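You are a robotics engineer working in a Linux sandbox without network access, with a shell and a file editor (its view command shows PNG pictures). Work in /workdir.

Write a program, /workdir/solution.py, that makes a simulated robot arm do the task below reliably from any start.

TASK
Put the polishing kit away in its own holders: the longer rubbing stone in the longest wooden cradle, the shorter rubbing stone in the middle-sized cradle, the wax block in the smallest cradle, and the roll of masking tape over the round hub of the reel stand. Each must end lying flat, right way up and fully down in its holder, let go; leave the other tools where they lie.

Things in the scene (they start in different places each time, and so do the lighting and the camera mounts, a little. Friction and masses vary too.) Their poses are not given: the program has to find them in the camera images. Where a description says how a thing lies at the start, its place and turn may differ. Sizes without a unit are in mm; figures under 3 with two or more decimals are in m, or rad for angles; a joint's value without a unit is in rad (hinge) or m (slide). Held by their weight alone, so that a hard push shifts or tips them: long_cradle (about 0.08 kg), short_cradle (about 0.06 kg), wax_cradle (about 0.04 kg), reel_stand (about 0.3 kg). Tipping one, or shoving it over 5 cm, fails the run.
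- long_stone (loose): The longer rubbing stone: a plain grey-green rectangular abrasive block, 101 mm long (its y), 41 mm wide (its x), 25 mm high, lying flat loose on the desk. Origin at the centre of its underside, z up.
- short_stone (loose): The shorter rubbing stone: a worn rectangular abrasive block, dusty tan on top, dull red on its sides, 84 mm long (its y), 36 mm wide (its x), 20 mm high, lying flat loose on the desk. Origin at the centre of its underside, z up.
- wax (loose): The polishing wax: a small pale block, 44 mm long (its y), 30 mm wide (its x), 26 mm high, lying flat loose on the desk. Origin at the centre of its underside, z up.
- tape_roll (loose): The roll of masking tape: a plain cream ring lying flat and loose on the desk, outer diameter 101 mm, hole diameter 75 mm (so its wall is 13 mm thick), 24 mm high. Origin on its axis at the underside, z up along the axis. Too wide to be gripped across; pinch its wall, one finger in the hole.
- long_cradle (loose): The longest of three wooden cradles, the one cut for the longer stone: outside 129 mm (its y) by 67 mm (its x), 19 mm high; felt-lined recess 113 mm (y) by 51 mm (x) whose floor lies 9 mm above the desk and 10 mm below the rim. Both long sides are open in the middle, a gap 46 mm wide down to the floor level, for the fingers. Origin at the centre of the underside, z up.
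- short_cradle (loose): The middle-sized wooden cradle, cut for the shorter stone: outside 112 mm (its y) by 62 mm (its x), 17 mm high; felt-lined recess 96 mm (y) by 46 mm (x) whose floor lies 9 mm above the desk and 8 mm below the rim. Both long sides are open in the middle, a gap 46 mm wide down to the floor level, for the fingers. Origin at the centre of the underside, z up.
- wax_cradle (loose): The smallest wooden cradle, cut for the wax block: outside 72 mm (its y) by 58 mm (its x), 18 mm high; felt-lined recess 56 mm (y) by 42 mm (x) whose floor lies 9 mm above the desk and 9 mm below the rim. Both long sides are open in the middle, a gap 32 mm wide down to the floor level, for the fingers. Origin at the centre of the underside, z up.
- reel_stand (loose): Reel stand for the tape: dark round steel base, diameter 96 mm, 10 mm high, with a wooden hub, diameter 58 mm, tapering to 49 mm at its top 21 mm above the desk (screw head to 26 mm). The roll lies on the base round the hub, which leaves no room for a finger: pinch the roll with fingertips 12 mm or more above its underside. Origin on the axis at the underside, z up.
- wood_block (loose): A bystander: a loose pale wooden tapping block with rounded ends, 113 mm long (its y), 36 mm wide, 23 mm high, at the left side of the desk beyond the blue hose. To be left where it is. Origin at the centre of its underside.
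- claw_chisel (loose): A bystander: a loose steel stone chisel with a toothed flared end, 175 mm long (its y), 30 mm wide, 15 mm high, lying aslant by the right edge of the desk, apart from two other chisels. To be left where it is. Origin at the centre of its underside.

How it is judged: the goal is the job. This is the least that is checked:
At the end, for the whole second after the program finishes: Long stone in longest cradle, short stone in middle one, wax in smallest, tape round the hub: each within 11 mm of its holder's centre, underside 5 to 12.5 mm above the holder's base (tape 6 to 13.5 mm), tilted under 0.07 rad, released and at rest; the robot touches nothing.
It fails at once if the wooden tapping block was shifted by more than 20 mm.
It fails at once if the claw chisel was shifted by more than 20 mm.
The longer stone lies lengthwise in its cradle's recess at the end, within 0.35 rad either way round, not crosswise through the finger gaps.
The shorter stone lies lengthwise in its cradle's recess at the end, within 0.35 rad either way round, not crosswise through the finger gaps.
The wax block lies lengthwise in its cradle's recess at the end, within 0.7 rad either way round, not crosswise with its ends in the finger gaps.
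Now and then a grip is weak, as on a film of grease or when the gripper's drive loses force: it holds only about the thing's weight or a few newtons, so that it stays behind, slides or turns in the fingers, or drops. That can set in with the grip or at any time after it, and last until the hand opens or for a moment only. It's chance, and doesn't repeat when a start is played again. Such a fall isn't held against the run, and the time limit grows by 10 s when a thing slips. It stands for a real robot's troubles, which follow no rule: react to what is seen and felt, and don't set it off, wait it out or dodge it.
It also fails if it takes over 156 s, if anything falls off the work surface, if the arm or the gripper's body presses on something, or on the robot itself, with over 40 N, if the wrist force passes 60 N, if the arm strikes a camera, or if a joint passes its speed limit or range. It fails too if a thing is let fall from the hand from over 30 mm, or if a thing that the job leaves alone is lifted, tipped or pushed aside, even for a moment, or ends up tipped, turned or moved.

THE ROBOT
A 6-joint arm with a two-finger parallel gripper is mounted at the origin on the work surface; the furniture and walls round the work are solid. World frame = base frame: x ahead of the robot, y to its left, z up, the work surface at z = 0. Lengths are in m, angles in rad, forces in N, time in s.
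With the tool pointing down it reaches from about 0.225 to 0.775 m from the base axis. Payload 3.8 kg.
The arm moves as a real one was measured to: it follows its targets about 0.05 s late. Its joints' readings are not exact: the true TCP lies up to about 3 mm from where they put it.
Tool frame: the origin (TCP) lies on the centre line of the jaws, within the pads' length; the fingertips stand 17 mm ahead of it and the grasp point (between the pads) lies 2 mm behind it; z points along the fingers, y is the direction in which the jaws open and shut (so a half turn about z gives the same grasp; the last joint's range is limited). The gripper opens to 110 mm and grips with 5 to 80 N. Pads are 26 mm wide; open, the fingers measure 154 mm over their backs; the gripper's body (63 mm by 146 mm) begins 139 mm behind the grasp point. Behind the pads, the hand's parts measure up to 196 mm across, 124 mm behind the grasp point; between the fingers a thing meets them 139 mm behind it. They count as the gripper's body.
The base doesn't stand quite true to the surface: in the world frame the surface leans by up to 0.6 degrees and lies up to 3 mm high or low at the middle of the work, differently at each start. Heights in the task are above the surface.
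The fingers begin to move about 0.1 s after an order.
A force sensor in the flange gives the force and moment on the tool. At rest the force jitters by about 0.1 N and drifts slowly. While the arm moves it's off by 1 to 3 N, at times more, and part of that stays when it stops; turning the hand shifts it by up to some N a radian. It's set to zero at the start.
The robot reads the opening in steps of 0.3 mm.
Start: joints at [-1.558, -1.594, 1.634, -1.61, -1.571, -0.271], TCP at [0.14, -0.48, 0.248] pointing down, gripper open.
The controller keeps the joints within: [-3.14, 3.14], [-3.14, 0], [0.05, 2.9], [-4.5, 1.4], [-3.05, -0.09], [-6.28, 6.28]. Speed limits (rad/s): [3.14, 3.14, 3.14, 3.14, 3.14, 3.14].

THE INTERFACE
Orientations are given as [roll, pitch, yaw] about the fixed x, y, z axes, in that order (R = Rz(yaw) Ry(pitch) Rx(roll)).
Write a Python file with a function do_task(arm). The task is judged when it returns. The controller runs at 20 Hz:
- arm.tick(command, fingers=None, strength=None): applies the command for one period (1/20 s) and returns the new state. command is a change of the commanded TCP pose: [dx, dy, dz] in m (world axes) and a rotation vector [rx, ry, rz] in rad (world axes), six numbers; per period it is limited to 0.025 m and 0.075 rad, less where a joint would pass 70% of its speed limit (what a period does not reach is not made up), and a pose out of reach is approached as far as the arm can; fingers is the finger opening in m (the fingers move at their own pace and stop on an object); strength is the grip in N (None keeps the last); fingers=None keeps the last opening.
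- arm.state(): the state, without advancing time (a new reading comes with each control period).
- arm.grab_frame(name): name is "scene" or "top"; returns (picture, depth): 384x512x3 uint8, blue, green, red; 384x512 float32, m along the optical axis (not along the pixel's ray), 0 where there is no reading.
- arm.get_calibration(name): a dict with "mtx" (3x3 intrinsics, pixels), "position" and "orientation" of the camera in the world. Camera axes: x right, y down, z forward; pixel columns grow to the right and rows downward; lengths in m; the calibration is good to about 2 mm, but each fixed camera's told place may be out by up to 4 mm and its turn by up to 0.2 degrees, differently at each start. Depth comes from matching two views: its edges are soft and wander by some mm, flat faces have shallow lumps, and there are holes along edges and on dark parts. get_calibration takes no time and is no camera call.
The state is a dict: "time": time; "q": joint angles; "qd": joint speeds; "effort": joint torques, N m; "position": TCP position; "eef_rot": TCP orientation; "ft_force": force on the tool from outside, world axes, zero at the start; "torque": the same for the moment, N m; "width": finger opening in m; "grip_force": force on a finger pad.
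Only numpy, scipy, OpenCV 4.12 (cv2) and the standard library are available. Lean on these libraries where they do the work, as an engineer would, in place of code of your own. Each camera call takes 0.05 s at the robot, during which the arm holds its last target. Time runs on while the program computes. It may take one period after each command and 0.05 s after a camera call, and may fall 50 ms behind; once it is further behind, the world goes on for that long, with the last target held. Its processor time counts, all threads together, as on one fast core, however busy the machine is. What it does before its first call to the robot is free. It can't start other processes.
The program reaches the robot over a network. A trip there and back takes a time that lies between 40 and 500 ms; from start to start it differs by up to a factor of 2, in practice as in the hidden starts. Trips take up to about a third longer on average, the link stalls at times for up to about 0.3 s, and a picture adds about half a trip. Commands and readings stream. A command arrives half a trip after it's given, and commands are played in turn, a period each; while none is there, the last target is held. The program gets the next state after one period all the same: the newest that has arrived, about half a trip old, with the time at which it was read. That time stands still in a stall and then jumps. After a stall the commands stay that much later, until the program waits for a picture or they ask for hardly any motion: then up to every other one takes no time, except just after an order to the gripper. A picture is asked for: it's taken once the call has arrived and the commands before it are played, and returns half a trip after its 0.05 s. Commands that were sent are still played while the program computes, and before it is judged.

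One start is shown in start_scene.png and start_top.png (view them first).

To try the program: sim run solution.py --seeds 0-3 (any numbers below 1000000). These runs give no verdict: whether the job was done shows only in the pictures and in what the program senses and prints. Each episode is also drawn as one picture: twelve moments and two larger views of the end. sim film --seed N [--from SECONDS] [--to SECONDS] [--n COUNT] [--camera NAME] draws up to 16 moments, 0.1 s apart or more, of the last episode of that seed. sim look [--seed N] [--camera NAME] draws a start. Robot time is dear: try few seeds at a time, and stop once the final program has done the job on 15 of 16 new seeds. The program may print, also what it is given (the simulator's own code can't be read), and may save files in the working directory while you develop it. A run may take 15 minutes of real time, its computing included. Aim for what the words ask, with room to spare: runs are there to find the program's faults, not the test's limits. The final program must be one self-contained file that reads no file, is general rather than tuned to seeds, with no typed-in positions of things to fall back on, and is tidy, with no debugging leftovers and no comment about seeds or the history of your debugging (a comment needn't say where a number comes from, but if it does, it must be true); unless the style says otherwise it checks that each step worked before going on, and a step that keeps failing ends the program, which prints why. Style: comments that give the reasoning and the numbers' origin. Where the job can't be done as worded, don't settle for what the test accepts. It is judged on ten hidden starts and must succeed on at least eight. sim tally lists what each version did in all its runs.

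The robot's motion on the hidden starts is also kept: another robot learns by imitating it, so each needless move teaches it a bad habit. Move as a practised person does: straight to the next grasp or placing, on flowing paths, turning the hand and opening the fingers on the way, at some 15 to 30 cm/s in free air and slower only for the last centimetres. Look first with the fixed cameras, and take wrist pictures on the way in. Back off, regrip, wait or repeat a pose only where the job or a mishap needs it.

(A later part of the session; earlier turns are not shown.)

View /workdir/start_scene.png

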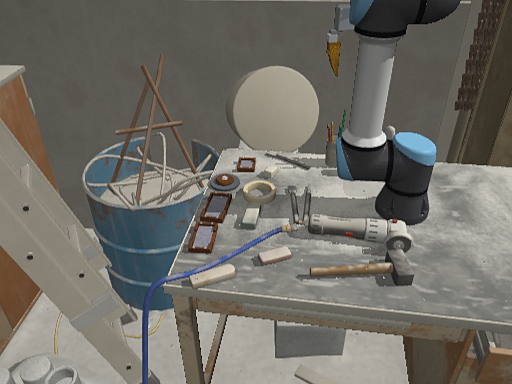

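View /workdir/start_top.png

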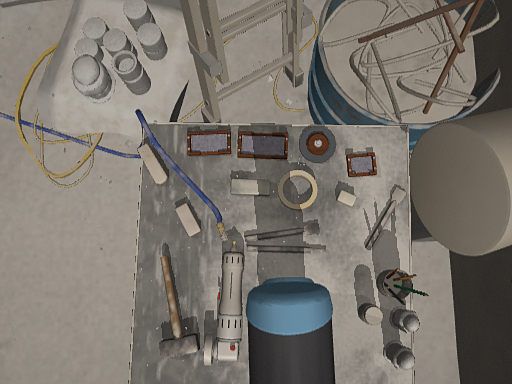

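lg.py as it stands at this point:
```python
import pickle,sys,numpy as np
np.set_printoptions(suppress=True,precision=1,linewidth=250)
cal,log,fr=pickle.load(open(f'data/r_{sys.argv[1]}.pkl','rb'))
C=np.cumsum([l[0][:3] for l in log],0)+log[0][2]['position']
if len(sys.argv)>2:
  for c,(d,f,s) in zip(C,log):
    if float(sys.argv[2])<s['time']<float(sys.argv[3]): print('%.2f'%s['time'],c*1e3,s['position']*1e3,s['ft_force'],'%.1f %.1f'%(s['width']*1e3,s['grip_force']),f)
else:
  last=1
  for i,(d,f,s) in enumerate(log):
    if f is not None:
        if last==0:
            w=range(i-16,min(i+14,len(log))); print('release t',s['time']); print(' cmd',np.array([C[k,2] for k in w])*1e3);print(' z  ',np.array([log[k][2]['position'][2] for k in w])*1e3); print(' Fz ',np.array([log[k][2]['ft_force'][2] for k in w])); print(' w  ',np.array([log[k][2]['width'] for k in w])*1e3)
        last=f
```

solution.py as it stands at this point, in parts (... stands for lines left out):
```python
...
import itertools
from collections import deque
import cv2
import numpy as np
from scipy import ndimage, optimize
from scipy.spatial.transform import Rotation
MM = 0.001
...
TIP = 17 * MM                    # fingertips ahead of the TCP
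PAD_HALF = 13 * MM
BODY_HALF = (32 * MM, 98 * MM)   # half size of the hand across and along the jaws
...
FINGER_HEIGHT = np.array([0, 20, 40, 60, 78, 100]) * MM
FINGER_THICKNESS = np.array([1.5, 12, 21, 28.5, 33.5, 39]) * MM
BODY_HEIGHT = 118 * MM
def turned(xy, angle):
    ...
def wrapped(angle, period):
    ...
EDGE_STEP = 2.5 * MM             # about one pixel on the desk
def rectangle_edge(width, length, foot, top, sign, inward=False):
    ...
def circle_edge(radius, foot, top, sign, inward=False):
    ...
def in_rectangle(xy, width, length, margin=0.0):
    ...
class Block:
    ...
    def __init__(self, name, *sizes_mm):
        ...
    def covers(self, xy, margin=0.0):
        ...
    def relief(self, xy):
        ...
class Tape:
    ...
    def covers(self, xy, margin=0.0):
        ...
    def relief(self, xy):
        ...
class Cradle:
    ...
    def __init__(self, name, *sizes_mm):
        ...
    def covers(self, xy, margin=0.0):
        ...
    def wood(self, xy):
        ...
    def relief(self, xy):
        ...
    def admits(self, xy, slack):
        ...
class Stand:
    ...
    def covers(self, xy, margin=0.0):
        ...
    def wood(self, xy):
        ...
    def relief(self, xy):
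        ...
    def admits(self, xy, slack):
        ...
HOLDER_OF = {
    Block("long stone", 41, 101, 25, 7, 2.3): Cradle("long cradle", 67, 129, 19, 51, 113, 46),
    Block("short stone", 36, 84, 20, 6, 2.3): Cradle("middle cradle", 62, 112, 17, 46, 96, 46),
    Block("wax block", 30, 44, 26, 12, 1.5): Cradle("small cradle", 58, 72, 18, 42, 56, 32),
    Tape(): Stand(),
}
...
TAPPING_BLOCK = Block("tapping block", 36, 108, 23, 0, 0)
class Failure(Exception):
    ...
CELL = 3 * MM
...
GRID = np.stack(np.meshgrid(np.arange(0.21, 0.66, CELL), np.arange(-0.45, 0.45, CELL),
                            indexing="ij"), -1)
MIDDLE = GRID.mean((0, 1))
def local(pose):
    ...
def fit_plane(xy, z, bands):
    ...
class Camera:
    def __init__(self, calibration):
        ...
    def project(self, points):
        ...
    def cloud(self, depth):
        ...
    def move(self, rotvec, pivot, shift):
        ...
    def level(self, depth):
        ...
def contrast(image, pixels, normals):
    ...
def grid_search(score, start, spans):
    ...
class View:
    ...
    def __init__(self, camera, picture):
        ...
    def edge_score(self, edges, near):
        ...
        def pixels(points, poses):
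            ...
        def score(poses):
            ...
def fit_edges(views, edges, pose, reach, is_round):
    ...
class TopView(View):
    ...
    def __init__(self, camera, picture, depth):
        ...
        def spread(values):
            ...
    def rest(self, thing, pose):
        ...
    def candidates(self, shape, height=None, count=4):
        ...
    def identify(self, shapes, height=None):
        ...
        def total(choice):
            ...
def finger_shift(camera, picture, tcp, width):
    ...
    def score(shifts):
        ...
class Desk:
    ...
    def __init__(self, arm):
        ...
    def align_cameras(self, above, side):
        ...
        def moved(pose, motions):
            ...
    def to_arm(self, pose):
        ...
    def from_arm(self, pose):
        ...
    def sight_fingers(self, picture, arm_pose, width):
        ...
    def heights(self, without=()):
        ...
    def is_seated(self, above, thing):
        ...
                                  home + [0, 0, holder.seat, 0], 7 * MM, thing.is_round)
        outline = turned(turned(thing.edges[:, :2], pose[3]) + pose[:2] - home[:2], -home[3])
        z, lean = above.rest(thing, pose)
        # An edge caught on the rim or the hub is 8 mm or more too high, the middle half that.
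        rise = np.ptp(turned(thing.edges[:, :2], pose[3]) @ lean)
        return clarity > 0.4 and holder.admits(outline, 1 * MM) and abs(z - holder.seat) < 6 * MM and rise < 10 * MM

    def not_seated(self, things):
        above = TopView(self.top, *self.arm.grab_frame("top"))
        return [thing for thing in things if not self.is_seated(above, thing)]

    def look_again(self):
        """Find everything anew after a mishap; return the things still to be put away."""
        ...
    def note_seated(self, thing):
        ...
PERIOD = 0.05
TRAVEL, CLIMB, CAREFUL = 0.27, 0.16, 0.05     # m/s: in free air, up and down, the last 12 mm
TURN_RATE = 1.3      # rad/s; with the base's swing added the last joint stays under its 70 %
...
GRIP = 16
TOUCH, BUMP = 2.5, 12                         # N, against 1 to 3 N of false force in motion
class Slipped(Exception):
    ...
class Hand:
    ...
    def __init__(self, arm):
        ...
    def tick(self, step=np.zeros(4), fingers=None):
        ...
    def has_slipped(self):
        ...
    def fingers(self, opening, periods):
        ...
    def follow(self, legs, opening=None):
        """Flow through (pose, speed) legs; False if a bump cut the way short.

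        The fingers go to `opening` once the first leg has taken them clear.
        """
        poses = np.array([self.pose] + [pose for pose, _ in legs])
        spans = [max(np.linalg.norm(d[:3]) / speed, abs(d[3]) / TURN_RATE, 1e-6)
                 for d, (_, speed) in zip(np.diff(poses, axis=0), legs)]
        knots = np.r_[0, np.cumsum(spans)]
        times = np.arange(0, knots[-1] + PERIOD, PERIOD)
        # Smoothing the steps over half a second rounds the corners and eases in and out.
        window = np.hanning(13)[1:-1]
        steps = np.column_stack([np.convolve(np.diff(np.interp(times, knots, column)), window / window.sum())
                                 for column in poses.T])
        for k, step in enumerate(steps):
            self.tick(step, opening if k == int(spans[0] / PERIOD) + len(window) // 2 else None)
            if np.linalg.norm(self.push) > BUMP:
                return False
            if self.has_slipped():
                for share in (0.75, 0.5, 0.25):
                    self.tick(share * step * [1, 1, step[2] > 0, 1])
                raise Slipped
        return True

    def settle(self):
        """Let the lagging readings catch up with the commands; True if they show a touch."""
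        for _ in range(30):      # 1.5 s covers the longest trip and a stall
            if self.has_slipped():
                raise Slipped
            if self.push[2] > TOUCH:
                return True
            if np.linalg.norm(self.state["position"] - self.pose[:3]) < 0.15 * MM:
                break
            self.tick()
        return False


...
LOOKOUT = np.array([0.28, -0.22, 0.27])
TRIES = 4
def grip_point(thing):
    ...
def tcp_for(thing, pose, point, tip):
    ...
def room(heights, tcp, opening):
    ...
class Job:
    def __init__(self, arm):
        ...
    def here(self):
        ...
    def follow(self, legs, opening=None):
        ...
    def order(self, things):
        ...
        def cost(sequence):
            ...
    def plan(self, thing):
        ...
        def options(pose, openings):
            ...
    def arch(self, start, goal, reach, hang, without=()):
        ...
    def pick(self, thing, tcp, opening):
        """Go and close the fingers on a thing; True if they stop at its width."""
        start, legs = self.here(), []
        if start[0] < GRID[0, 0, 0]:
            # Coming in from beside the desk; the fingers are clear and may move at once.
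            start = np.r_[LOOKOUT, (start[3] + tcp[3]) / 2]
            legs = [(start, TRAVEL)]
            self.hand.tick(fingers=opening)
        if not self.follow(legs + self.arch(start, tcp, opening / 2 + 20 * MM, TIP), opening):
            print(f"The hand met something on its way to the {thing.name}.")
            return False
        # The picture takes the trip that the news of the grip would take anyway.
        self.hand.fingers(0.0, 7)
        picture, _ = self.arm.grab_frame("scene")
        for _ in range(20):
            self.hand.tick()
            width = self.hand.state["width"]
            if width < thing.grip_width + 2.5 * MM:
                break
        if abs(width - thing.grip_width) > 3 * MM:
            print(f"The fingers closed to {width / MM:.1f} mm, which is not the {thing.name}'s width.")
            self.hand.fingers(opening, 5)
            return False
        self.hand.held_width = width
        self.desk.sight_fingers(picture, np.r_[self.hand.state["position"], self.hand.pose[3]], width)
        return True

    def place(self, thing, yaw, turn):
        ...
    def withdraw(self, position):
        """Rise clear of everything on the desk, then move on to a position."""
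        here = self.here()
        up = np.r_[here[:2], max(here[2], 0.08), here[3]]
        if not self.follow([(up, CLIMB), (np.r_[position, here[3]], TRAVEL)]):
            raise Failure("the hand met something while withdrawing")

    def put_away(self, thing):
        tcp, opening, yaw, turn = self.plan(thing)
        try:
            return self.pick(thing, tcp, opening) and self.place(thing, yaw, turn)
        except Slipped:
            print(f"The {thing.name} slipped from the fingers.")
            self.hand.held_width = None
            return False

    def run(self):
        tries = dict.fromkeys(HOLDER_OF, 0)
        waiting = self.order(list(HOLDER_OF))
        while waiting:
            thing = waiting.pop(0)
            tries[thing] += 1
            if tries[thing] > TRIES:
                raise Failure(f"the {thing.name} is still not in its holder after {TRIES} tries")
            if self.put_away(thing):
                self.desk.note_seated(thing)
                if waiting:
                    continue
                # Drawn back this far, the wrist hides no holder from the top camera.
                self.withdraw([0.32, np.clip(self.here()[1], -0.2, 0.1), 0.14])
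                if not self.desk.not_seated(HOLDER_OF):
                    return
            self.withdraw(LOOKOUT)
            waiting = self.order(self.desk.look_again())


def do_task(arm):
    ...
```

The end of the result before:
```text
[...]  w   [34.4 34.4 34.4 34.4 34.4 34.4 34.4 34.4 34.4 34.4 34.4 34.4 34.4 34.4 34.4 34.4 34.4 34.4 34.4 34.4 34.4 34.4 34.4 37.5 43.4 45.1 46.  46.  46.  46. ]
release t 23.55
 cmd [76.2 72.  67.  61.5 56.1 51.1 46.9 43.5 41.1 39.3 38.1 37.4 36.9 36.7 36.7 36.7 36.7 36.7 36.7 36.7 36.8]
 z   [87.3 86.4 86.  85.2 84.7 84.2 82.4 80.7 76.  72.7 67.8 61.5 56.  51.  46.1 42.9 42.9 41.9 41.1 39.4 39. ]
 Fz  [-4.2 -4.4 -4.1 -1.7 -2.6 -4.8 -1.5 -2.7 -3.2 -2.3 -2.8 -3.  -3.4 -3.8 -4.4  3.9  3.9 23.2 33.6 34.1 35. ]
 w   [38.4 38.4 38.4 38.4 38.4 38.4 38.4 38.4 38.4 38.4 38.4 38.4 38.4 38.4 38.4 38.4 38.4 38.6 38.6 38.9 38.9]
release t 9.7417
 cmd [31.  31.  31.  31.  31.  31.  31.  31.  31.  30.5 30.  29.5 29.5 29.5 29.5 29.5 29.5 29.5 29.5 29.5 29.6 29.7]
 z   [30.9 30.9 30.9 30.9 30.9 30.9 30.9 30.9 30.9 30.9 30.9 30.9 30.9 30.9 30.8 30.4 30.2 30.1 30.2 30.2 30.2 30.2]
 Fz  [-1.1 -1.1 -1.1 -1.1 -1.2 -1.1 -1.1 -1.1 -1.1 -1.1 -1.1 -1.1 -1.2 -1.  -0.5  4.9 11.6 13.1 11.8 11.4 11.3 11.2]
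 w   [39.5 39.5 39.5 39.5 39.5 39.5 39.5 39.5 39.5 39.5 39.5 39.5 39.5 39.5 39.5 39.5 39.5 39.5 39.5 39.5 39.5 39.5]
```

```bash
cd /workdir; python3 lg.py 327561 19.9 23.7; python3 lg.py 385195 5.0 8.6
```

```bash
cd /workdir; sim film --seed 0 --from 21.2 --to 24.2 --n 6 --camera scene
```

```text
19.93 [367.5 290.4  30.2] [367.4 290.3  33.9] [-5.9 -2.9  0.2] 67.1 0.0 0.0
19.98 [367.5 290.4  30.2] [367.4 290.3  32.3] [-5.8 -3.1 -0.1] 67.1 0.0 None
20.07 [367.5 290.4  30.2] [367.4 290.3  30.7] [-5.5 -2.5 -0.3] 67.1 0.0 None
20.12 [367.5 290.4  30.2] [367.4 290.3  30.3] [-5.8 -2.5  0.3] 67.1 0.0 None
20.16 [367.5 290.4  30.2] [367.4 290.3  30.2] [-5.5 -2.5  0.3] 67.1 0.0 None
20.19 [367.5 290.4  30.2] [367.4 290.3  30.1] [-5.6 -2.5  0.4] 67.1 0.0 None
20.24 [367.5 290.4  30.2] [367.4 290.4  30.1] [-5.8 -2.4  0.5] 66.6 0.0 None
20.69 [367.5 290.4  30.2] [367.5 290.4  30.1] [-5.5 -2.5  0.3] 39.2 16.0 None
20.74 [367.5 290.4  30.3] [367.5 290.4  30.2] [-5.8 -2.5 -0.1] 39.2 16.0 None
20.79 [367.5 290.4  30.7] [367.5 290.4  30.1] [-5.6 -2.6 -0.1] 39.2 16.0 None
20.84 [367.5 290.4  31.8] [367.5 290.4  30.2] [-5.5 -2.6  0. ] 39.2 16.0 None
20.89 [367.5 290.4  33.9] [367.5 290.4  30.1] [-5.7 -2.6  0. ] 39.2 16.0 None
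20.94 [367.5 290.4  37.2] [367.5 290.4  30.2] [-5.6 -2.6  0. ] 39.2 16.0 None
20.99 [367.5 290.4  41.9] [367.5 290.4  30.2] [-5.3 -2.3 -1. ] 39.2 16.0 None
21.02 [367.5 290.3  47.7] [367.4 290.3  30.3] [-5.7 -2.4 -3. ] 39.2 16.0 None
21.07 [367.7 289.9  54.4] [367.2 290.3  30.5] [-5.7 -2.9 -3.8] 39.2 16.0 None
21.15 [368.2 288.8  61.3] [367.1 290.2  32.6] [-5.8 -2.6 -2.7] 39.2 16.0 None
21.20 [369.4 286.3  67.8] [367.1 290.2  34.6] [-5.7 -2.8 -4.1] 39.2 16.0 None
21.24 [371.3 282.2  73.3] [367.  290.2  37.4] [-5.1 -2.9 -4.6] 39.2 16.0 None
21.30 [374.2 276.1  77.6] [367.  290.1  43.1] [-6.2 -1.5 -5. ] 39.2 16.0 None
21.35 [378.  268.   80.8] [367.2 290.   49.2] [-5.8 -2.7 -3.8] 39.2 16.0 None
21.38 [382.6 258.3  83. ] [367.3 289.8  52.5] [-6.7 -1.7 -4. ] 39.2 16.0 None
21.39 [387.8 247.2  84.4] [367.4 289.6  54.8] [-6.4 -1.5 -4.4] 39.2 16.0 None
21.44 [393.3 235.4  85.3] [368.1 288.3  61.7] [-6.9 -1.6 -2.9] 39.2 16.0 None
21.55 [399.1 223.3  86.1] [372.  280.5  74.4] [-7.7 -0.1 -2.6] 39.2 16.0 None
21.57 [404.8 211.1  86.8] [373.  278.5  75.9] [-6.5  0.9 -3.3] 39.2 16.0 None
21.62 [410.5 198.9  87.5] [376.4 271.3  79.5] [-6.6  0.4 -2.9] 39.2 16.0 None
21.69 [416.3 186.7  88.2] [383.1 257.   83. ] [-7.  -0.3 -2.3] 39.2 16.0 None
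21.73 [422.  174.5  89. ] [386.5 249.7  84. ] [-6.  -0.4 -1.9] 39.2 16.0 None
21.77 [427.8 162.3  89.7] [392.  238.1  85. ] [-5.2  0.7 -3.3] 39.2 16.0 None
21.83 [433.5 150.1  90.4] [398.6 223.9  85.9] [-2.8 -0.2 -2.9] 39.2 16.0 None
21.88 [439.3 137.9  91. ] [404.3 211.7  86.6] [-4.5 -1.1 -3.1] 39.2 16.0 None
21.92 [445.  125.7  91.5] [408.2 203.5  87. ] [-4.7  0.  -1.2] 39.2 16.0 None
21.97 [450.8 113.5  91.8] [413.9 191.3  87.7] [-5.6  0.1 -2.6] 39.2 16.0 None
22.03 [456.5 101.3  91.9] [421.6 175.1  88.7] [-5.2  0.1 -2.5] 39.2 16.0 None
22.07 [462.2  89.1  91.7] [426.4 164.9  89.3] [-3.9 -1.5 -2.3] 39.2 16.0 None
22.12 [468.   76.9  91.3] [432.1 152.7  90. ] [-3.9 -1.6 -2.9] 39.2 16.0 None
22.15 [473.7  64.7  90.7] [435.  146.6  90.3] [-3.5  0.2 -4.7] 39.2 16.0 None
22.15 [479.5  52.6  89.9] [435.  146.6  90.3] [-3.5  0.2 -4.7] 39.2 16.0 None
22.15 [485.2  40.4  89.1] [435.  146.6  90.3] [-3.5  0.2 -4.7] 39.2 16.0 None
22.15 [490.9  28.2  88.3] [435.  146.6  90.3] [-3.5  0.2 -4.7] 39.2 16.0 None
22.38 [496.7  16.   87.5] [460.5  92.5  91.6] [ 2.2 -8.2 -3.6] 39.2 16.0 None
22.42 [502.4   3.8  86.6] [462.3  88.7  91.5] [-1.1 -3.2 -3.6] 39.2 16.0 None
22.45 [508.2  -8.4  85.8] [462.3  88.4  91.4] [-2.1 -0.2 -3.5] 39.2 16.0 None
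22.50 [513.9 -20.6  85. ] [463.4  86.2  91.2] [-6.7  7.9 -2.7] 39.2 16.0 None
22.60 [519.6 -32.7  84.1] [474.1  63.8  90.4] [-4.1  0.9 -2. ] 39.2 16.0 None
22.65 [525.2 -44.5  83.1] [480.   51.4  89.7] [-2.3  0.4 -6.9] 38.4 16.1 None
22.69 [530.4 -55.6  81.6] [484.7  41.1  88.9] [-2.   0.  -1.8] 38.4 16.0 None
22.74 [535.  -65.4  79.3] [490.5  28.9  88.1] [-2.   0.6 -1.5] 38.4 16.0 None
22.79 [538.9 -73.6  76.2] [496.2  16.7  87.3] [-0.8  0.3 -4.2] 38.4 16.0 None
22.84 [541.8 -79.7  72. ] [502.    4.5  86.4] [ 1.1  1.4 -4.4] 38.4 16.0 None
22.87 [543.8 -84.   67. ] [504.8  -1.6  86. ] [ 1.2  2.5 -4.1] 38.4 16.0 None
22.92 [544.9 -86.4  61.5] [510.6 -13.8  85.2] [-0.8  1.2 -1.7] 38.4 16.0 None
22.94 [545.5 -87.6  56.1] [513.5 -19.9  84.7] [-1.6  2.  -2.6] 38.4 16.0 None
22.98 [545.7 -88.   51.1] [517.3 -28.   84.2] [-2.6  0.3 -4.8] 38.4 16.0 None
23.06 [545.7 -88.1  46.9] [526.5 -47.6  82.4] [-0.8 -0.9 -1.5] 38.4 16.0 None
23.11 [545.7 -88.1  43.5] [531.6 -58.4  80.7] [-0.2  0.3 -2.7] 38.4 16.0 None
23.19 [545.7 -88.1  41.1] [538.6 -73.1  76. ] [ 0.1 -1.7 -3.2] 38.4 16.0 None
23.23 [545.7 -88.1  39.3] [541.1 -78.6  72.7] [ 1.4 -1.4 -2.3] 38.4 16.0 None
23.28 [545.7 -88.1  38.1] [543.3 -83.2  67.8] [ 1.3 -2.6 -2.8] 38.4 16.0 None
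23.34 [545.7 -88.1  37.4] [544.6 -86.4  61.5] [ 2.1 -1.2 -3. ] 38.4 16.0 None
23.39 [545.7 -88.1  36.9] [545.2 -87.6  56. ] [ 1.5 -0.8 -3.4] 38.4 16.0 None
23.44 [545.7 -88.1  36.7] [545.4 -88.   51. ] [ 1.1 -0.  -3.8] 38.4 16.0 None
23.50 [545.7 -88.1  36.7] [545.3 -88.1  46.1] [ 1.1  0.6 -4.4] 38.4 16.0 None
23.55 [545.7 -88.1  36.7] [545.3 -88.   42.9] [-0.4  0.6  3.9] 38.4 16.0 None
23.55 [545.7 -88.1  36.7] [545.3 -88.   42.9] [-0.4  0.6  3.9] 38.4 16.0 0.051000000000000004
23.57 [545.7 -88.1  36.7] [545.5 -88.1  41.9] [-5.   1.7 23.2] 38.6 16.0 None
23.62 [545.7 -88.1  36.7] [546.3 -88.4  41.1] [-6.4  2.2 33.6] 38.6 16.0 None
5.04 [ 400.  -183.7   22.9] [ 399.9 -183.6   23.1] [0.8 1.1 0.4] 67.1 0.0 None
5.09 [ 400.  -183.7   22.9] [ 399.9 -183.6   23. ] [0.9 1.  0.4] 67.1 0.0 None
5.12 [ 400.  -183.7   22.9] [ 399.9 -183.6   22.9] [1.1 1.  0.5] 67.1 0.0 None
5.17 [ 400.  -183.7   22.9] [ 400.  -183.7   22.9] [1.  1.1 0.4] 67.1 0.0 None
5.67 [ 400.  -183.7   22.9] [ 400.  -183.6   22.9] [ 1.3  1.3 -0.1] 39.5 15.9 None
5.72 [ 400.  -183.7   23. ] [ 400.  -183.6   22.9] [ 1.2  1.1 -0.1] 39.5 15.9 None
5.79 [ 400.  -183.7   23.5] [ 400.  -183.6   22.9] [ 1.1  1.1 -0.3] 39.5 15.9 None
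5.84 [ 400.  -183.7   24.5] [ 400.  -183.6   22.9] [ 1.5  1.  -0.2] 39.5 15.9 None
5.88 [ 400.  -183.7   26.6] [ 400.  -183.6   22.9] [ 1.1  1.  -0.2] 39.5 15.9 None
5.92 [ 400.  -183.6   29.9] [ 400.  -183.6   22.9] [ 1.2  1.1 -0.3] 39.5 15.9 None
5.99 [ 400.1 -183.4   34.5] [ 399.9 -183.6   23. ] [ 0.7  0.9 -1.5] 39.5 15.9 None
6.03 [ 400.7 -182.6   39.9] [ 399.8 -183.5   23.1] [ 0.8  0.8 -1.5] 39.5 15.9 None
6.08 [ 401.9 -180.7   45.6] [ 399.8 -183.5   23.4] [ 1.3  0.9 -2.3] 39.5 15.9 None
6.12 [ 404.  -177.3   51.2] [ 399.8 -183.5   24. ] [ 1.1  1.4 -2.9] 39.5 15.9 None
6.17 [ 407.4 -172.1   55.9] [ 399.7 -183.4   25.6] [ 1.1  0.8 -3.3] 39.5 15.9 None
6.23 [ 411.9 -165.    59.6] [ 399.7 -183.4   29.6] [ 0.4  1.9 -3.5] 39.5 15.9 None
6.28 [ 417.4 -156.3   62.4] [ 399.9 -183.1   34. ] [ 0.7  0.6 -3.6] 39.5 15.9 None
6.30 [ 423.8 -146.2   64.3] [ 400.  -182.9   35.7] [ 1.1  0.8 -3.7] 39.5 15.9 None
6.35 [ 430.7 -135.3   65.7] [ 400.8 -181.8   41.2] [-0.   0.3 -3.5] 39.5 15.9 None
6.42 [ 437.9 -124.1   66.9] [ 403.5 -177.9   49.7] [ 1.   0.2 -1.4] 39.5 15.9 None
6.47 [ 445.1 -112.7   68. ] [ 406.6 -173.2   54.7] [ 0.4 -1.4 -2.6] 39.5 15.9 None
6.53 [ 452.3 -101.4   69.1] [ 410.9 -166.6   58.8] [ 0.1 -1.4 -1.4] 39.5 15.9 None
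6.58 [459.6 -90.1  69.9] [ 416.2 -158.3   61.8] [-1.5 -0.1 -0.6] 39.5 15.9 None
6.62 [466.8 -78.7  70.5] [ 422.4 -148.5   63.8] [ 0.7 -0.3 -2.6] 39.5 15.9 None
6.67 [474.  -67.4  70.8] [ 428.  -139.7   65.1] [-0.7 -1.1 -1.2] 39.5 15.9 None
6.72 [481.2 -56.   70.7] [ 435.1 -128.5   66.4] [-1.4 -2.4 -1.1] 39.5 15.9 None
6.78 [488.5 -44.7  70.2] [ 443.9 -114.5   67.8] [-1.4  1.5 -2.3] 39.5 15.9 None
6.83 [495.7 -33.3  69.4] [ 449.6 -105.4   68.6] [-1.3 -0.6 -5.3] 39.5 15.9 None
6.88 [502.9 -22.   68.4] [455.4 -96.4  69.3] [ 2.9  1.5 -2. ] 39.5 15.9 None
6.92 [510.1 -10.6  67.3] [461.8 -86.4  70. ] [-2.6 -0.4 -2.5] 39.5 15.9 None
6.99 [517.3   0.7  66.1] [471.2 -71.7  70.6] [-0.3 -0.4 -2.4] 39.5 15.9 None
7.03 [524.4  11.8  64.8] [477.2 -62.3  70.7] [ 0.3 -0.  -2. ] 39.5 15.9 None
7.08 [531.   22.2  63.1] [484.5 -50.9  70.4] [-0.3  0.1 -1.3] 39.5 15.9 None
7.13 [537.   31.6  60.9] [491.7 -39.5  69.8] [-1.1  1.6 -0.8] 39.5 15.9 None
7.18 [542.   39.4  57.9] [498.9 -28.2  68.9] [-1.7  0.4 -3.3] 39.5 15.9 None
7.23 [545.8  45.4  54.4] [506.1 -16.8  67.8] [-0.6 -1.5 -3.8] 39.5 15.9 None
7.28 [548.5  49.6  50.4] [513.3  -5.5  66.7] [-0.3 -2.7 -3. ] 39.5 15.9 None
7.32 [550.1  52.1  46.3] [518.    2.   65.8] [-1.4 -1.9 -2.3] 39.5 15.9 None
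7.37 [550.9  53.4  42.4] [525.   13.   64.5] [-1.9 -0.7 -1. ] 39.5 15.9 None
7.42 [551.2  53.8  39. ] [531.6  23.3  62.7] [-0.3 -0.3 -2. ] 39.5 15.9 None
7.47 [551.2  53.9  36.3] [537.5  32.5  60.4] [ 0.7 -0.6 -0. ] 39.5 15.9 None
7.50 [551.2  53.9  34.3] [540.8  37.8  58.5] [ 0.   0.3 -0.4] 39.5 15.9 None
7.55 [551.2  53.9  32.9] [544.9  44.3  55. ] [-0.7  0.1 -1.7] 39.5 15.9 None
7.64 [551.2  53.9  32. ] [549.4  51.4  47.7] [-0.9  0.3 -1.8] 39.5 15.9 None
7.69 [551.2  53.9  31.4] [550.4  53.2  43.7] [-0.7 -0.6 -2.2] 39.5 15.9 None
7.74 [551.2  53.9  31.2] [550.8  53.9  40.1] [-0.9 -0.8 -1.1] 39.5 15.9 None
7.79 [551.2  53.9  31.1] [550.9  54.1  37.1] [-1.4 -0.9 -1.7] 39.5 15.9 None
7.84 [551.2  53.9  31. ] [550.9  54.1  34.7] [-1.4  0.2 -2.1] 39.5 15.9 None
7.85 [551.2  53.9  31. ] [550.9  54.1  34.4] [-1.5  0.1 -2.6] 39.5 15.9 None
7.87 [551.2  53.9  31. ] [550.9  54.   33.8] [-1.4 -0.4 -2.5] 39.5 15.9 None
7.92 [551.2  53.9  31. ] [550.9  54.   32.5] [-1.5 -0.8 -2.1] 39.5 15.9 None
8.03 [551.2  53.9  31. ] [551.   54.   31.1] [-1.1 -0.  -1.5] 39.5 15.9 None
8.07 [551.2  53.9  31. ] [551.   54.   30.9] [-1.1  0.  -1.4] 39.5 15.9 None
8.12 [551.2  53.9  31. ] [551.   54.   30.8] [-1.2 -0.3 -0.9] 39.5 15.9 None
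8.19 [551.2  53.9  31. ] [551.1  54.   30.9] [-1.2 -0.2 -1.1] 39.5 15.9 None
8.22 [551.2  53.9  31. ] [551.   54.   30.9] [-1.1 -0.2 -1.3] 39.5 15.9 None
8.27 [551.2  53.9  31. ] [551.1  53.9  30.9] [-1.1 -0.4 -1.4] 39.5 15.9 None
8.32 [551.2  53.9  31. ] [551.1  54.   30.9] [-1.  -0.3 -1.1] 39.5 15.9 None
8.38 [551.2  53.9  31. ] [551.1  54.   30.9] [-1.2 -0.4 -1.1] 39.5 15.9 None
8.44 [551.2  53.9  31. ] [551.1  54.   30.9] [-1.2 -0.3 -1.1] 39.5 15.9 None
8.48 [551.2  53.9  31. ] [551.1  54.   30.9] [-1.  -0.4 -1.2] 39.5 15.9 None
8.51 [551.2  53.9  31. ] [551.1  54.   30.9] [-1.1 -0.5 -1. ] 39.5 15.9 None
8.56 [551.2  53.9  31. ] [551.1  54.   30.9] [-1.1 -0.7 -1.2] 39.5 15.9 None
```

```text
picture: /workdir/pics/part_0_0.png
```

```bash
cd /workdir; cat > ed.py <<'E'
def edit(*pairs):
    s=open('solution.py').read()
    for a,b in pairs:
        assert s.count(a)==1,(s.count(a),a)
        s=s.replace(a,b)
    open('solution.py','w').write(s); open('dev.py','w').write(s+open('tail.py').read())
E
python3 - <<'E'
from ed import edit
edit(('''        for k, step in enumerate(steps):
''','''        under_way = False
        for k, step in enumerate(steps):
'''),
('''            if np.linalg.norm(self.push) > BUMP:
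''','''            if not under_way:
                # Until the readings show the rise they still tell of the last contact.
                under_way = k > 3 and self.state["position"][2] > poses[0, 2] + 10 * MM
                self.forces = deque([self.state["ft_force"]], maxlen=21)
                self.first_touch = None
            elif np.linalg.norm(self.push) > BUMP:
'''),
('''if np.linalg.norm(self.state["position"] - self.pose[:3]) < 0.15 * MM:''','''if self.state["position"][2] < self.pose[2] + 0.05 * MM:'''),
('''            if width < thing.grip_width + 2.5 * MM:
                break
        if abs(width - thing.grip_width) > 3 * MM:''','''            if width < 5 * MM or self.hand.state["grip_force"] > GRIP / 2 or width < thing.grip_width:
                break
        # The pads give, so a good grip reads 1 to 2 mm under the thing's width.
        if not -3.5 * MM < width - thing.grip_width < 3 * MM:'''),
('''if width < 5 * MM or self.hand''','''if self.hand'''),
('''    def put_away(self, thing):
        tcp, opening, yaw, turn = self.plan(thing)
        try:
            return self.pick(thing, tcp, opening) and self.place(thing, yaw, turn)
        except Slipped:
            print(f"The {thing.name} slipped from the fingers.")
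            self.hand.held_width = None
            return False
''','''    def put_away(self, thing, waiting):
        """One try at one thing; False after a mishap that calls for a fresh look."""
        tcp, opening, yaw, turn = self.plan(thing)
        if not self.pick(thing, tcp, opening):
            return False
        try:
            felt_right = self.place(thing, yaw, turn)
        except Slipped:
            print(f"The {thing.name} slipped from the fingers.")
            self.hand.held_width = None
            return False
        self.desk.note_seated(thing)
        if felt_right and waiting:
            return True
        # In doubt, and at the end, see for sure. Drawn back this far, the wrist hides no
        # holder from the top camera.
        self.withdraw([0.32, np.clip(self.here()[1], -0.2, 0.1), 0.14])
        return self.desk.all_seated(set(HOLDER_OF) - set(waiting))
'''),
('''            if self.put_away(thing):
                self.desk.note_seated(thing)
                if waiting:
                    continue
                # Drawn back this far, the wrist hides no holder from the top camera.
                self.withdraw([0.32, np.clip(self.here()[1], -0.2, 0.1), 0.14])
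                if not self.desk.not_seated(HOLDER_OF):
                    return
            self.withdraw(LOOKOUT)
            waiting = self.order(self.desk.look_again())
''','''            if not self.put_away(thing, waiting):
                self.withdraw(LOOKOUT)
                waiting = self.order(self.desk.look_again())
'''),
("def not_seated(","def all_seated("),
("return [thing for thing in things if not self.is_seated(above, thing)]","return all([self.is_seated(above, thing) for thing in things])"))
E
sim run dev.py --seeds 0-3
```

```text
seed 0: ran (65.36 s, 5.4 s of it while the program computed)
  peaks (forces smoothed over 0.04 s; joint_speed as a share of its limit): {'wrist_N': 10.71, 'joint_speed': 0.46}
  printed:
     t5.8 grip w 28.8 F 16.0 px [0.8 1.1] q 0.88 off [ 2.7 -2.1  4.8]
     t10.5 grip w 13.5 F 15.9 px [-0.1  0.1] q 0.83 off [ 2.5 -2.2  4.8]
     t15.3 grip w 34.4 F 16.0 px [ 0.2 -0.5] q 0.74 off [ 2.8 -1.6  4.5]
    The short stone slipped from the fingers.
      long stone  False err [ 0.4 -4.2  0.4] holder moved [0. 0.] q 0.39 dz -25.2 rise 3.8
      short stone False err [ 1.8  5.  -0.5] holder moved [0. 0.] q 0.38 dz -19.3 rise 3.5
      wax block   False err [ 0.3 -0.5 -0.2] holder moved [-0.1  0. ] q 0.83 dz -0.7 rise 10.9
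      tape roll   False err [-0.7  2.8  0. ] holder moved [0. 0.] q 0.71 dz -6.0 rise 1.6
     t22.9 grip w 28.5 F 16.0 px [-0.1  0.5] q 0.85 off [ 2.6 -1.7  5.1]
     t27.7 grip w 13.3 F 15.3 px [ 0.  -0.1] q 0.74 off [ 2.6 -1.6  5. ]
    The tape roll was not felt to land on its seat (-5.2 mm).
      tape roll   False err [-3.4  2.3  0. ] holder moved [0.2 0. ] q 0.72 dz -6.7 rise 4.1
      wax block   True err [-0.4  0.2  0.1] holder moved [ 0.  -0.1] q 0.82 dz -1.0 rise 7.5
      long stone  False err [ 0.4 -4.2  0.4] holder moved [0. 0.] q 0.39 dz -24.9 rise 3.0
      short stone False err [ 1.8  5.  -0.5] holder moved [0. 0.] q 0.39 dz -18.5 rise 2.6
      wax block   False err [-0.4  0.   0.1] holder moved [0. 0.] q 0.81 dz -1.4 rise 11.4
      tape roll   False err [-3.5  2.3  0. ] holder moved [0. 0.] q 0.71 dz -6.9 rise 5.8
     t39.2 grip w 28.5 F 16.0 px [-0.1  0.3] q 0.87 off [ 2.4 -1.6  5.3]
     t44.1 grip w 13.8 F 15.1 px [ 0.  -0.3] q 0.73 off [ 2.4 -1.4  5.1]
    The tape roll was not felt to land on its seat (-5.3 mm).
      tape roll   False err [-2.8  2.5  0. ] holder moved [-0.6  0.4] q 0.72 dz -6.7 rise 3.2
      wax block   True err [-0.2  0.2  0.7] holder moved [0. 0.] q 0.82 dz 0.7 rise 4.1
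      long stone  False err [ 0.3 -4.2  0.3] holder moved [0. 0.] q 0.39 dz -26.2 rise 3.3
      short stone False err [ 1.8  5.2 -0.5] holder moved [0. 0.] q 0.39 dz -18.6 rise 2.8
      wax block   True err [-0.2  0.2  0.7] holder moved [0. 0.] q 0.81 dz 1.0 rise 9.0
      tape roll   False err [-2.8  2.5  0. ] holder moved [0. 0.] q 0.71 dz -7.1 rise 6.0
     t55.7 grip w 13.8 F 15.1 px [0. 0.] q 0.73 off [ 2.4 -1.4  5.1]
    The tape roll was not felt to land on its seat (-5.3 mm).
      tape roll   False err [-3.   2.3  0. ] holder moved [-0.6  1.1] q 0.73 dz -6.8 rise 3.0
      wax block   True err [-0.2  0.2  0.7] holder moved [0. 0.] q 0.82 dz 0.8 rise 7.7
      long stone  False err [ 0.4 -4.2  0.4] holder moved [0. 0.] q 0.39 dz -27.0 rise 3.4
      short stone False err [ 1.8  5.2 -0.5] holder moved [0. 0.] q 0.39 dz -18.3 rise 4.8
      wax block   True err [-0.2  0.2  0.7] holder moved [0. 0.] q 0.81 dz -1.4 rise 1.9
      tape roll   False err [-3.   2.3  0. ] holder moved [0. 0.] q 0.72 dz -7.4 rise 2.2
    Stopped: the tape roll is still not in its holder after 4 tries.
    data/r_327561.pkl
seed 1: ran (29.47 s, 1.49 s of it while the program computed)
  peaks (forces smoothed over 0.04 s; joint_speed as a share of its limit): {'wrist_N': 16.32, 'joint_speed': 0.41}
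  printed:
     t5.6 grip w 39.5 F 15.9 px [-0.3  1.3] q 0.81 off [-0.7 -2.7  1.2]
     t11.5 grip w 28.5 F 16.0 px [0.5 0.1] q 0.83 off [ 0.3 -2.5  1.4]
     t16.4 grip w 34.4 F 16.0 px [0.  0.3] q 0.78 off [ 0.3 -2.7  1.7]
     t22.3 grip w 14.4 F 16.3 px [ 0.2 -0.3] q 0.90 off [ 0.6 -2.4  1.4]
      long stone  True err [-3.  -2.8 -2. ] holder moved [0.  0.1] q 0.68 dz -0.3 rise 7.1
      short stone True err [-2.   0.7  0.4] holder moved [0.3 0.1] q 0.74 dz -2.4 rise 3.5
      tape roll   True err [-0.5  5.7  0. ] holder moved [-0.1  0.1] q 0.63 dz -4.6 rise 3.8
      wax block   True err [-0.7 -0.2 -0.5] holder moved [-0.5  0.5] q 0.80 dz -2.2 rise 7.1
    All four things are seen to lie in their holders.
    data/r_385195.pkl
seed 2: ran (62.65 s, 5.17 s of it while the program computed)
  peaks (forces smoothed over 0.04 s; joint_speed as a share of its limit): {'wrist_N': 8.47, 'joint_speed': 0.34}
  printed:
     t5.9 grip w 39.2 F 16.0 px [-0.6  0.9] q 0.79 off [-1.8 -2.   1.3]
     t10.6 grip w 28.8 F 15.9 px [0.1 0.4] q 0.82 off [-1.5 -2.5  1.7]
    The fingers closed to 11.6 mm, which is not the tape roll's width.
      long stone  True err [-2.3  7.5  1.8] holder moved [0. 0.] q 0.75 dz -1.7 rise 3.9
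      short stone False err [ 2.3 -0.3 -0.2] holder moved [0. 0.] q 0.38 dz -21.4 rise 3.9
      wax block   True err [-1.8  0.4  0.4] holder moved [0. 0.] q 0.85 dz -2.5 rise 3.5
      tape roll   False err [-3.5  6.3  0. ] holder moved [0. 0.] q 0.16 dz -28.7 rise 11.1
     t24.0 grip w 34.4 F 16.0 px [0.3 0. ] q 0.78 off [-1.1 -2.4  1.7]
    The short stone slipped from the fingers.
      long stone  True err [-2.3  7.5  1.8] holder moved [0. 0.] q 0.75 dz -1.6 rise 4.4
      short stone False err [ 2.5 -0.3  0.2] holder moved [0. 0.] q 0.39 dz -21.5 rise 0.9
      wax block   True err [-1.8  0.4  0. ] holder moved [0. 0.] q 0.85 dz -2.5 rise 7.5
      tape roll   False err [2.7 0.7 0. ] holder moved [0. 0.] q 0.15 dz -28.3 rise 5.1
     t31.9 grip w 34.1 F 16.0 px [0. 0.] q 0.79 off [-1.1 -2.4  1.7]
    The fingers closed to 11.6 mm, which is not the tape roll's width.
      long stone  True err [-2.5  7.5  1.8] holder moved [0. 0.] q 0.75 dz -1.8 rise 9.4
      short stone True err [-1.   4.5 -0.9] holder moved [0. 0.] q 0.81 dz -3.0 rise 2.7
      wax block   True err [-1.8  0.4  0. ] holder moved [0. 0.] q 0.85 dz -2.2 rise 2.4
      tape roll   False err [2.7 0.7 0. ] holder moved [0. 0.] q 0.15 dz -28.6 rise 1.9
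    The fingers closed to 11.6 mm, which is not the tape roll's width.
      long stone  True err [-2.5  7.5  1.8] holder moved [0. 0.] q 0.75 dz -0.6 rise 7.6
      short stone True err [-1.   4.5 -0.9] holder moved [0. 0.] q 0.81 dz -3.1 rise 5.3
      wax block   True err [-1.8  0.4  0. ] holder moved [0. 0.] q 0.85 dz -2.1 rise 7.7
      tape roll   False err [2.5 0.5 0. ] holder moved [0. 0.] q 0.15 dz -28.2 rise 0.3
    The fingers closed to 11.6 mm, which is not the tape roll's width.
      long stone  True err [-2.5  7.5  1.8] holder moved [0. 0.] q 0.75 dz -0.6 rise 6.6
      short stone True err [-1.   4.5 -0.9] holder moved [0. 0.] q 0.81 dz -2.7 rise 5.7
      wax block   True err [-1.8  0.4  0. ] holder moved [0. 0.] q 0.85 dz -1.7 rise 4.9
      tape roll   False err [2.5 0.5 0. ] holder moved [0. 0.] q 0.15 dz -28.4 rise 1.5
    Stopped: the tape roll is still not in its holder after 4 tries.
    data/r_473662.pkl
seed 3: ran (64.23 s, 5.12 s of it while the program computed)
  peaks (forces smoothed over 0.04 s; joint_speed as a share of its limit): {'wrist_N': 9.98, 'joint_speed': 0.27}
  printed:
     t6.0 grip w 34.4 F 16.0 px [-0.7 -0.2] q 0.81 off [-2.1  0.2 -1.1]
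     t11.1 grip w 28.8 F 16.0 px [ 0.8 -0.6] q 0.84 off [-0.8  1.4 -1.4]
     t17.2 grip w 14.1 F 16.1 px [-0.5  0.1] q 0.84 off [-1.6  1.3 -1.3]
     t22.4 grip w 40.0 F 6.8 px [ 0.2 -0.1] q 0.91 off [-1.2  1.4 -1.4]
    The long stone slipped from the fingers.
      long stone  False err [ 0.9 -1.8 -0.9] holder moved [0. 0.] q 0.40 dz -25.4 rise 5.8
      short stone True err [-2.3  2.7  0.5] holder moved [0. 0.] q 0.66 dz -1.5 rise 5.2
      wax block   True err [0.2 2.3 0.9] holder moved [0. 0.] q 0.80 dz -1.2 rise 6.9
      tape roll   False err [0.9 2.5 0. ] holder moved [0. 0.] q 0.73 dz -8.7 rise 7.9
     t30.0 grip w 13.8 F 15.1 px [-0.1  0.1] q 0.73 off [-1.4  1.3 -1.3]
    The tape roll was not felt to land on its seat (-5.3 mm).
      short stone False err [-2.3  2.7  0.5] holder moved [0. 0.] q 0.64 dz -1.9 rise 11.7
      tape roll   False err [1.1 0.9 0. ] holder moved [-3.4  0.9] q 0.74 dz -7.0 rise 3.8
      wax block   True err [0.2 2.3 0.9] holder moved [0. 0.] q 0.79 dz -0.7 rise 7.4
      long stone  False err [ 0.9 -1.4 -0.5] holder moved [0. 0.] q 0.40 dz -24.7 rise 8.4
      short stone True err [-2.3  2.7  0.5] holder moved [0. 0.] q 0.66 dz -2.6 rise 4.4
      wax block   True err [0.2 2.3 0.9] holder moved [0.  0.1] q 0.80 dz -3.6 rise 7.3
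      tape roll   False err [0.9 0.9 0. ] holder moved [0. 0.] q 0.75 dz -8.7 rise 7.3
     t42.0 grip w 13.8 F 15.0 px [0.1 0.1] q 0.79 off [-1.2  1.4 -1.2]
    The tape roll was not felt to land on its seat (-5.2 mm).
      short stone True err [-2.3  2.7  0.5] holder moved [0. 0.] q 0.64 dz -1.3 rise 3.4
      tape roll   False err [-5.2  1.6  0. ] holder moved [4.1 0. ] q 0.74 dz -8.2 rise 7.0
      wax block   True err [0.2 2.3 0.9] holder moved [0.  0.1] q 0.79 dz -1.2 rise 6.3
      long stone  False err [ 0.9 -1.8 -0.9] holder moved [0. 0.] q 0.40 dz -25.8 rise 9.5
      short stone True err [-2.3  2.7  0.5] holder moved [0. 0.] q 0.66 dz -2.1 rise 6.3
      wax block   True err [0.2 2.3 0.9] holder moved [0.  0.1] q 0.79 dz -1.4 rise 9.6
      tape roll   False err [-5.2  1.6  0. ] holder moved [0. 0.] q 0.75 dz -8.7 rise 8.0
     t54.1 grip w 13.5 F 15.5 px [0.  0.1] q 0.79 off [-1.2  1.3 -1.1]
    The tape roll was not felt to land on its seat (-5.3 mm).
      short stone True err [-2.3  2.7  0.5] holder moved [0. 0.] q 0.65 dz -0.9 rise 3.9
      tape roll   False err [4.2 2.1 0. ] holder moved [-3.4 -0.3] q 0.73 dz -7.7 rise 6.3
      wax block   True err [0.2 2.3 0.3] holder moved [0.  0.1] q 0.79 dz -2.0 rise 4.8
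      long stone  False err [ 0.9 -1.4 -0.5] holder moved [0. 0.] q 0.40 dz -24.6 rise 5.5
      short stone True err [-2.3  2.7  0.5] holder moved [0. 0.] q 0.66 dz -0.5 rise 8.2
      wax block   True err [0.2 2.3 0.9] holder moved [0. 0.] q 0.79 dz -0.9 rise 5.4
      tape roll   False err [4.2 2.1 0. ] holder moved [0. 0.] q 0.74 dz -7.4 rise 5.8
    Stopped: the tape roll is still not in its holder after 4 tries.
    data/r_922444.pkl
seed 0 drawn, picture: /workdir/pics/film_15_0.png
seed 1 drawn, picture: /workdir/pics/film_15_1.png
seed 2 drawn, picture: /workdir/pics/film_15_2.png
seed 3 drawn, picture: /workdir/pics/film_15_3.png
4 run
```

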